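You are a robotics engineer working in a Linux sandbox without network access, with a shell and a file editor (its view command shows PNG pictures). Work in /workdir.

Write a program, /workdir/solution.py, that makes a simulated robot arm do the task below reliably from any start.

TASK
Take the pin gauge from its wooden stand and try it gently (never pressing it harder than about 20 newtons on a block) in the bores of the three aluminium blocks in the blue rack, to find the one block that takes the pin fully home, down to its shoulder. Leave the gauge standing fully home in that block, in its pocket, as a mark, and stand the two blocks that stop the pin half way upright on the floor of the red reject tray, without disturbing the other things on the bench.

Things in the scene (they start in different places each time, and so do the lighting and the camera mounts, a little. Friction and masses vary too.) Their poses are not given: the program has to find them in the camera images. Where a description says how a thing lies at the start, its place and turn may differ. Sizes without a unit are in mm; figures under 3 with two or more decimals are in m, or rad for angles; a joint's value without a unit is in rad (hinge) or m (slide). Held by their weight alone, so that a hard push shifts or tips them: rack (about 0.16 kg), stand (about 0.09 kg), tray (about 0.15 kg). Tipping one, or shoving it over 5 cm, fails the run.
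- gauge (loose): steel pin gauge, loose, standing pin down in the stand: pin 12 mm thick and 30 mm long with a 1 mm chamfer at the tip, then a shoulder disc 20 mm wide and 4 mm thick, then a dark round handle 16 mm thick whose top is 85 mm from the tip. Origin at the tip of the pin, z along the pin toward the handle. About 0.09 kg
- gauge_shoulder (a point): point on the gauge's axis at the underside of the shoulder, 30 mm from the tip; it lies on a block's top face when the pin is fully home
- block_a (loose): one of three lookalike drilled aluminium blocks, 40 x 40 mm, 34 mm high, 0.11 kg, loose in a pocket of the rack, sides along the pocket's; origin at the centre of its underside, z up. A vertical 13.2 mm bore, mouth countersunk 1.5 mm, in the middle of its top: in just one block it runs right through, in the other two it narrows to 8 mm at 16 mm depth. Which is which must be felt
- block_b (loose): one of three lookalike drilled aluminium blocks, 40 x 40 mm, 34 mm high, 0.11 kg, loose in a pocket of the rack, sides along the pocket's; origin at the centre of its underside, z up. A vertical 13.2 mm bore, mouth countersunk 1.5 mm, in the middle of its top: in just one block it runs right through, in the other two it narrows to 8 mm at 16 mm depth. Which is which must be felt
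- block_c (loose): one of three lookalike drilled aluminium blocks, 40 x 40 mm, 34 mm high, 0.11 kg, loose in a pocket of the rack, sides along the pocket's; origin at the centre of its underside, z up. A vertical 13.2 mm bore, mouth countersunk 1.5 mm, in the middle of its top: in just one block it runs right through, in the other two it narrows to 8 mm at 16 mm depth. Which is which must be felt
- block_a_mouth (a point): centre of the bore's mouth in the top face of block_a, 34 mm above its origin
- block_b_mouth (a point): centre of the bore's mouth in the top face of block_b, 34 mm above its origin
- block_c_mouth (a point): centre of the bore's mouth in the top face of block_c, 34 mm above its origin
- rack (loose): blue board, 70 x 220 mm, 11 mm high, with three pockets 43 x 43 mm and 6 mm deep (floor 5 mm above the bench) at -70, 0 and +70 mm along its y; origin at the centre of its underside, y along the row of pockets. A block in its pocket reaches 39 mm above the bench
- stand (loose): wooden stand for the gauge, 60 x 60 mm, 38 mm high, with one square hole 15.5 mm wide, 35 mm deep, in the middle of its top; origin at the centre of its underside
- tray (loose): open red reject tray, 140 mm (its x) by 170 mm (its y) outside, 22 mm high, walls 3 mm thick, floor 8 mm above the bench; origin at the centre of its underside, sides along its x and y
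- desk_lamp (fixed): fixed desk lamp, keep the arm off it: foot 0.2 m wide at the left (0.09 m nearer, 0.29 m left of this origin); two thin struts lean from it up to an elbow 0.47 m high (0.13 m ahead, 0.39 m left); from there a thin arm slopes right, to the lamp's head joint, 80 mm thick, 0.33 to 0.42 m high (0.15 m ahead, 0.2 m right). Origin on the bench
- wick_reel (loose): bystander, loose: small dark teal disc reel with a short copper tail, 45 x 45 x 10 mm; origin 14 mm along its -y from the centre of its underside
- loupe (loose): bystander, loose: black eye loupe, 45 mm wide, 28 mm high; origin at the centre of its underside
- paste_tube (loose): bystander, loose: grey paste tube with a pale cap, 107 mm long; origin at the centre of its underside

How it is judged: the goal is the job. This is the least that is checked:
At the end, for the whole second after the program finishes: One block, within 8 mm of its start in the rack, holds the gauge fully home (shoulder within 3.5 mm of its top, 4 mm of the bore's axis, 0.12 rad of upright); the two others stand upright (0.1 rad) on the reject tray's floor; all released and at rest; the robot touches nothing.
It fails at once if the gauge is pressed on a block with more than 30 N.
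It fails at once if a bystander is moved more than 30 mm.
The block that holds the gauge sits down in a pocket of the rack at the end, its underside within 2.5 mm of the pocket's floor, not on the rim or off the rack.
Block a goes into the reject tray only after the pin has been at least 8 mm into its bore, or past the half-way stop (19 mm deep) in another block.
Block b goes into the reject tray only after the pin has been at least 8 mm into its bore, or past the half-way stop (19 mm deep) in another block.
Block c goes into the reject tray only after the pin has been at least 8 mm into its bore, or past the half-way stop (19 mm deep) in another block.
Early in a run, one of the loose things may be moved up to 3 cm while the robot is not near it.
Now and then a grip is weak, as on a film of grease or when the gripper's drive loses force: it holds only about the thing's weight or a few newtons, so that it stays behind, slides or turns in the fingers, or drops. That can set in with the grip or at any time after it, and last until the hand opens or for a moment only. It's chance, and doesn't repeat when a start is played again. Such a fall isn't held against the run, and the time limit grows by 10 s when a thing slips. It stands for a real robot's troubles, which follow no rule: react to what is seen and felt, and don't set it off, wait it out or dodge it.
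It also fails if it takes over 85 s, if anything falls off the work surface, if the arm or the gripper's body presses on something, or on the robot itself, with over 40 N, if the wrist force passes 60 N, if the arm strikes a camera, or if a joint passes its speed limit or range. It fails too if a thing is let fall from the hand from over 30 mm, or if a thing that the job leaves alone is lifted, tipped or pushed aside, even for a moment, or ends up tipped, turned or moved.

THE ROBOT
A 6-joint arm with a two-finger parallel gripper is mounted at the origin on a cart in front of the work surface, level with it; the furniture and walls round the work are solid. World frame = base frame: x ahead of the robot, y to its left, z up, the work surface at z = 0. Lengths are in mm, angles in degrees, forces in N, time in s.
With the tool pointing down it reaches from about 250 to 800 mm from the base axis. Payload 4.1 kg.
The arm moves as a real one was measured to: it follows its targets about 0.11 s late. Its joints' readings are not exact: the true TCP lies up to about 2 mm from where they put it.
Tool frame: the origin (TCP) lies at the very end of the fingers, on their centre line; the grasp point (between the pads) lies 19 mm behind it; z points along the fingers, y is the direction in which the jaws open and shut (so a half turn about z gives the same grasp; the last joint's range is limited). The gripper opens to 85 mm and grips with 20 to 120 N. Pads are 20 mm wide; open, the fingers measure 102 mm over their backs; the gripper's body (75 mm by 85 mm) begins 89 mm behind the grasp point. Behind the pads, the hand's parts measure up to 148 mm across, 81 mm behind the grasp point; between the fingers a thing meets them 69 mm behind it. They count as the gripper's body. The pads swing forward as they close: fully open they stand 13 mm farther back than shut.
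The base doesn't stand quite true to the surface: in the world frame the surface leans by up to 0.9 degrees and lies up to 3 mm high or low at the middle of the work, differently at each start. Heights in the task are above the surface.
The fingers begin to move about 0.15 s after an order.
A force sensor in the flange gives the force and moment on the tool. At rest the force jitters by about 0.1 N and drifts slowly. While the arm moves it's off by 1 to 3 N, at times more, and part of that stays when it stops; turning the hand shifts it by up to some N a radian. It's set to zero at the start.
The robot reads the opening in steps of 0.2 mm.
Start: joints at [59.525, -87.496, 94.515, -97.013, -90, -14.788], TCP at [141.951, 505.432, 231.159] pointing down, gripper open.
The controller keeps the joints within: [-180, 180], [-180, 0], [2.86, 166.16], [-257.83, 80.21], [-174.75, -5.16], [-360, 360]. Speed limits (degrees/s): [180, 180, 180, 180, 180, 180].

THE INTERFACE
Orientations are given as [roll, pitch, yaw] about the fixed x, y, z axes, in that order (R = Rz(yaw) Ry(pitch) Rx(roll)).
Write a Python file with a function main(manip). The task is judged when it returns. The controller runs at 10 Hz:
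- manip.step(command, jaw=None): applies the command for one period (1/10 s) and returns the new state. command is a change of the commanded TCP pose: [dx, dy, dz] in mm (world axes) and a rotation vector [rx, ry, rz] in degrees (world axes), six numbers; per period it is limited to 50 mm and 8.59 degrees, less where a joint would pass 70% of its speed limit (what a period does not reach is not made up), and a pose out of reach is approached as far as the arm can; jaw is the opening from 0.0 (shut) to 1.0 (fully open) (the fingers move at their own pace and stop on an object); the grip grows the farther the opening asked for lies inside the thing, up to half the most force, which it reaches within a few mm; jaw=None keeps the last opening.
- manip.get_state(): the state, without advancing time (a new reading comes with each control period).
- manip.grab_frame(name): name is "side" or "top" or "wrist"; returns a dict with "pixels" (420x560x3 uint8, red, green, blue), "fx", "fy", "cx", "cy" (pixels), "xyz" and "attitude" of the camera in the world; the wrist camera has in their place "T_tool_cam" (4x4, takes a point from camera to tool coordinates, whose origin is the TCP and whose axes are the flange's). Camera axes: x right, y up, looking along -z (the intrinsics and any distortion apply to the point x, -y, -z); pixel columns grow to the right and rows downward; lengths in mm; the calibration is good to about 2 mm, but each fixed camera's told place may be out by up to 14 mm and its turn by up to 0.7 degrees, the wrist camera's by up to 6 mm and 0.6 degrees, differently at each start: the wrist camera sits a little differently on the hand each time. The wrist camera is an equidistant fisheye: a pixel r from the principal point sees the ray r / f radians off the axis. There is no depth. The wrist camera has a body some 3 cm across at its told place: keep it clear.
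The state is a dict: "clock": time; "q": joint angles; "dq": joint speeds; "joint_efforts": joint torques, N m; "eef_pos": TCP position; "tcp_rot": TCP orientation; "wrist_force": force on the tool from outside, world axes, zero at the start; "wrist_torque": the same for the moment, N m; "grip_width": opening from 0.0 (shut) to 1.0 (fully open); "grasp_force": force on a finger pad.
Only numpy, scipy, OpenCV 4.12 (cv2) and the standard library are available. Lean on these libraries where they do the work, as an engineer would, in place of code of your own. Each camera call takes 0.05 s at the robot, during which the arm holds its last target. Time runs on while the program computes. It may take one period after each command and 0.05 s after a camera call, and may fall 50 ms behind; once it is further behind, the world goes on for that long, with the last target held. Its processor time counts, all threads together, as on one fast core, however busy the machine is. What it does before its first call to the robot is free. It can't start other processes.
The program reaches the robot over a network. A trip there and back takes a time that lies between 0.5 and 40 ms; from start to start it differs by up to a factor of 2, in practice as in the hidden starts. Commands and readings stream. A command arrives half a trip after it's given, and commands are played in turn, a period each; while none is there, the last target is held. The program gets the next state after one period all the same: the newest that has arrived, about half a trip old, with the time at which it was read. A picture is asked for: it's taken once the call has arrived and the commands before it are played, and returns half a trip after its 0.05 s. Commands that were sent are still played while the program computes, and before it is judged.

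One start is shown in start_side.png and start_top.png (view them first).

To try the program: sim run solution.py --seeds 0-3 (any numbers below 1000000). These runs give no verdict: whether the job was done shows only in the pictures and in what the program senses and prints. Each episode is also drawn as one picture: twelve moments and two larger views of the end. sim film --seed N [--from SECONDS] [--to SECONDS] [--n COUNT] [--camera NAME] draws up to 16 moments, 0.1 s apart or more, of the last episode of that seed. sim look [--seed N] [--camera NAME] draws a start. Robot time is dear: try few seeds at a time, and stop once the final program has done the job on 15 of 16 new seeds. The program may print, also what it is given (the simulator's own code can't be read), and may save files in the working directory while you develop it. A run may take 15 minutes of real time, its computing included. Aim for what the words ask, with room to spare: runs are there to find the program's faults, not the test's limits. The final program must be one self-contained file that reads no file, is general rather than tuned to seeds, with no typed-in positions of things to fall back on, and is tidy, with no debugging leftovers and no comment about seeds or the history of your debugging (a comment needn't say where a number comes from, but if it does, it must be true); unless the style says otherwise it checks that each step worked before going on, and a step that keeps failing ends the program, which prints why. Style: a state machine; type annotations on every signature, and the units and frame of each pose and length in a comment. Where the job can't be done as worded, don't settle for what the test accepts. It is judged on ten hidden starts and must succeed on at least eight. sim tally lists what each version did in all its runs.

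View /workdir/start_side.png

View /workdir/start_top.png

```bash
cd /workdir; ls -la; sim --help; sim run --help; sim film --help; sim look --help; nproc; python3 -V
```

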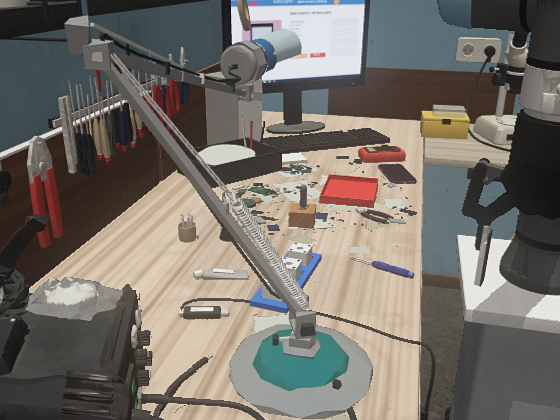

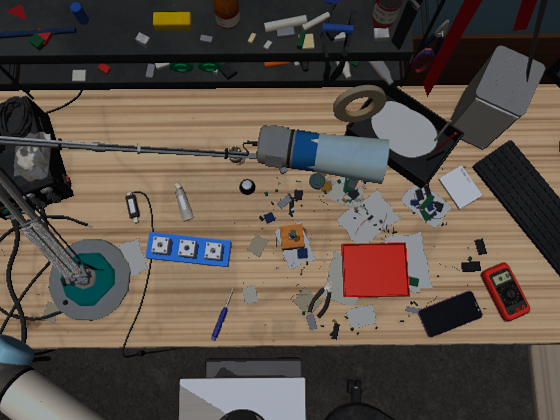

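```text
total 692
drwxr-xr-x  3 agent agent   4096 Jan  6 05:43 .
drwxr-xr-x 23 root  root    4096 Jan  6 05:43 ..
drwxr-xr-x  2 agent agent   4096 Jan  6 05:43 pics
-rw-r--r--  1 agent agent 369631 Jan  1  1970 start_side.png
-rw-r--r--  1 agent agent 320707 Jan  1  1970 start_top.png
usage: sim [-h] {run,look,film,tally} ...

positional arguments:
  {run,look,film,tally}

options:
  -h, --help            show this help message and exit
usage: sim run [-h] [--seeds SEEDS] [--film] program

positional arguments:
  program

options:
  -h, --help     show this help message and exit
  --seeds SEEDS
  --film
usage: sim film [-h] [--seed SEED] [--from START] [--to STOP] [--n N]
                [--camera CAMERA]

options:
  -h, --help       show this help message and exit
  --seed SEED
  --from START
  --to STOP
  --n N
  --camera CAMERA
usage: sim look [-h] [--seed SEED] [--camera CAMERA]

options:
  -h, --help       show this help message and exit
  --seed SEED
  --camera CAMERA
4
Python 3.13.15
```

```bash
cd /workdir; for s in 0 1 2 3 4 5; do sim look --seed $s --camera top; done; sim look --seed 0 --camera wrist; sim look --seed 0;  ls pics; sim tally; python3 -c "import cv2,scipy,numpy;print(cv2.__version__,scipy.__version__,numpy.__version__)"; pip list 2>/dev/null
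```

```text
picture: /workdir/pics/look_1.png
picture: /workdir/pics/look_2.png
picture: /workdir/pics/look_3.png
picture: /workdir/pics/look_4.png
picture: /workdir/pics/look_5.png
picture: /workdir/pics/look_6.png
picture: /workdir/pics/look_7.png
picture: /workdir/pics/look_8.png
look_1.png
look_2.png
look_3.png
look_4.png
look_5.png
look_6.png
look_7.png
look_8.png
no runs yet
4.12.0 1.16.1 2.3.5
```

```bash
cd /workdir; python3 -c "
import cv2,numpy as np
I=[cv2.imread(f'pics/look_{i}.png') for i in range(1,9)]
print([i.shape for i in I])
cv2.imwrite('m.png',np.vstack([np.hstack(I[:3]),np.hstack(I[3:6])]))"
```

View /workdir/m.png

View /workdir/pics/look_7.png

```text
[(420, 560, 3), (420, 560, 3), (420, 560, 3), (420, 560, 3), (420, 560, 3), (420, 560, 3), (420, 560, 3), (420, 560, 3)]
```

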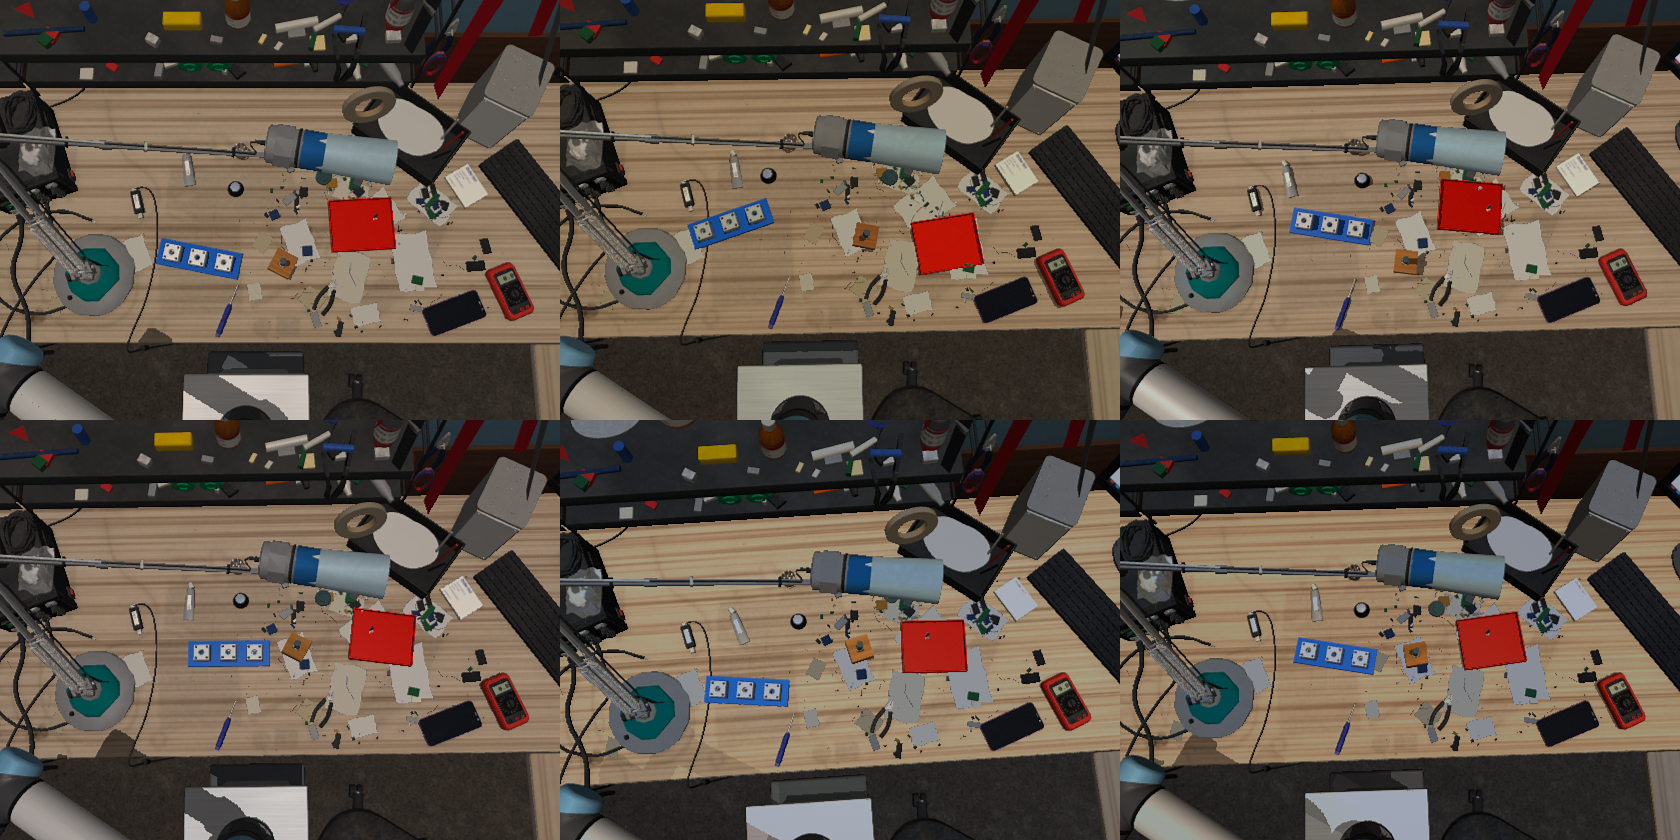

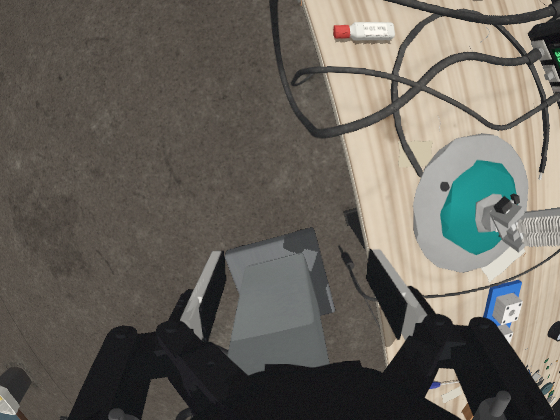

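```bash
cd /workdir; mkdir -p dev; cat > dev/p0.py <<'E'
import numpy as np, pickle
def main(manip):
    np.set_printoptions(precision=3,suppress=True)
    print(manip.get_state())
    out={}
    for n in ['top','side','wrist']:
        f=manip.grab_frame(n); out[n]=f
        print(n,{k:v for k,v in f.items() if k!='pixels'})
    pickle.dump(out,open('/workdir/dev/f0.pkl','wb'))
    print(manip.get_state()['clock'])
E
sim run dev/p0.py --seeds 0; ls dev pics
```

```text
seed 0: ran (1.52 s)
  peaks (forces smoothed over 0.04 s; joint_speed as a share of its limit): {'wrist_N': 0.02, 'joint_speed': 0.0}
  printed:
    {'clock': 0.0, 'q': array([ 59.524, -87.497,  94.516, -97.013, -90.   , -14.789]), 'dq': array([ 0.076, -0.039, -0.19 , -0.049, -0.132,  0.   ]), 'joint_efforts': array([ -0.   , -25.227, -22.938,  -2.508,  -0.007,   0.003]), 'eef_pos': array([141.954, 505.424, 231.155]), 'tcp_rot': array([-179.999,    0.006,   74.313]), 'wrist_force': array([0., 0., 0.]), 'wrist_torque': array([-0., -0.,  0.]), 'grasp_force': 0.0, 'grip_width': 0.9988992974238876}
    top {'fx': 541.4841701858747, 'fy': 541.4841701858747, 'cx': 276.6695610816692, 'cy': 208.71316600495183, 'xyz': array([ 296.568,  -88.639, 1447.11 ]), 'attitude': array([ 11.432,   0.455, -90.562])}
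    side {'fx': 567.3214991152265, 'fy': 567.3214991152265, 'cx': 275.6212387102549, 'cy': 207.44936991923993, 'xyz': array([ 261.957, 1098.073,  540.13 ]), 'attitude': array([  68.336,    0.582, -166.537])}
    wrist {'fx': 325.19226210127806, 'fy': 325.19226210127806, 'cx': 280.626098066851, 'cy': 206.7330637333787, 'T_tool_cam': array([[   0.   ,    0.963,    0.27 ,   80.333],
           [   1.   ,   -0.   ,    0.001,   -8.468],
           [   0.001,    0.27 ,   -0.963, -188.85 ],
           [   0.   ,    0.   ,    0.   ,    1.   ]])}
    0.2083
1 run
dev:
f0.pkl
p0.py

pics:
look_1.png
look_2.png
look_3.png
look_4.png
look_5.png
look_6.png
look_7.png
look_8.png
```

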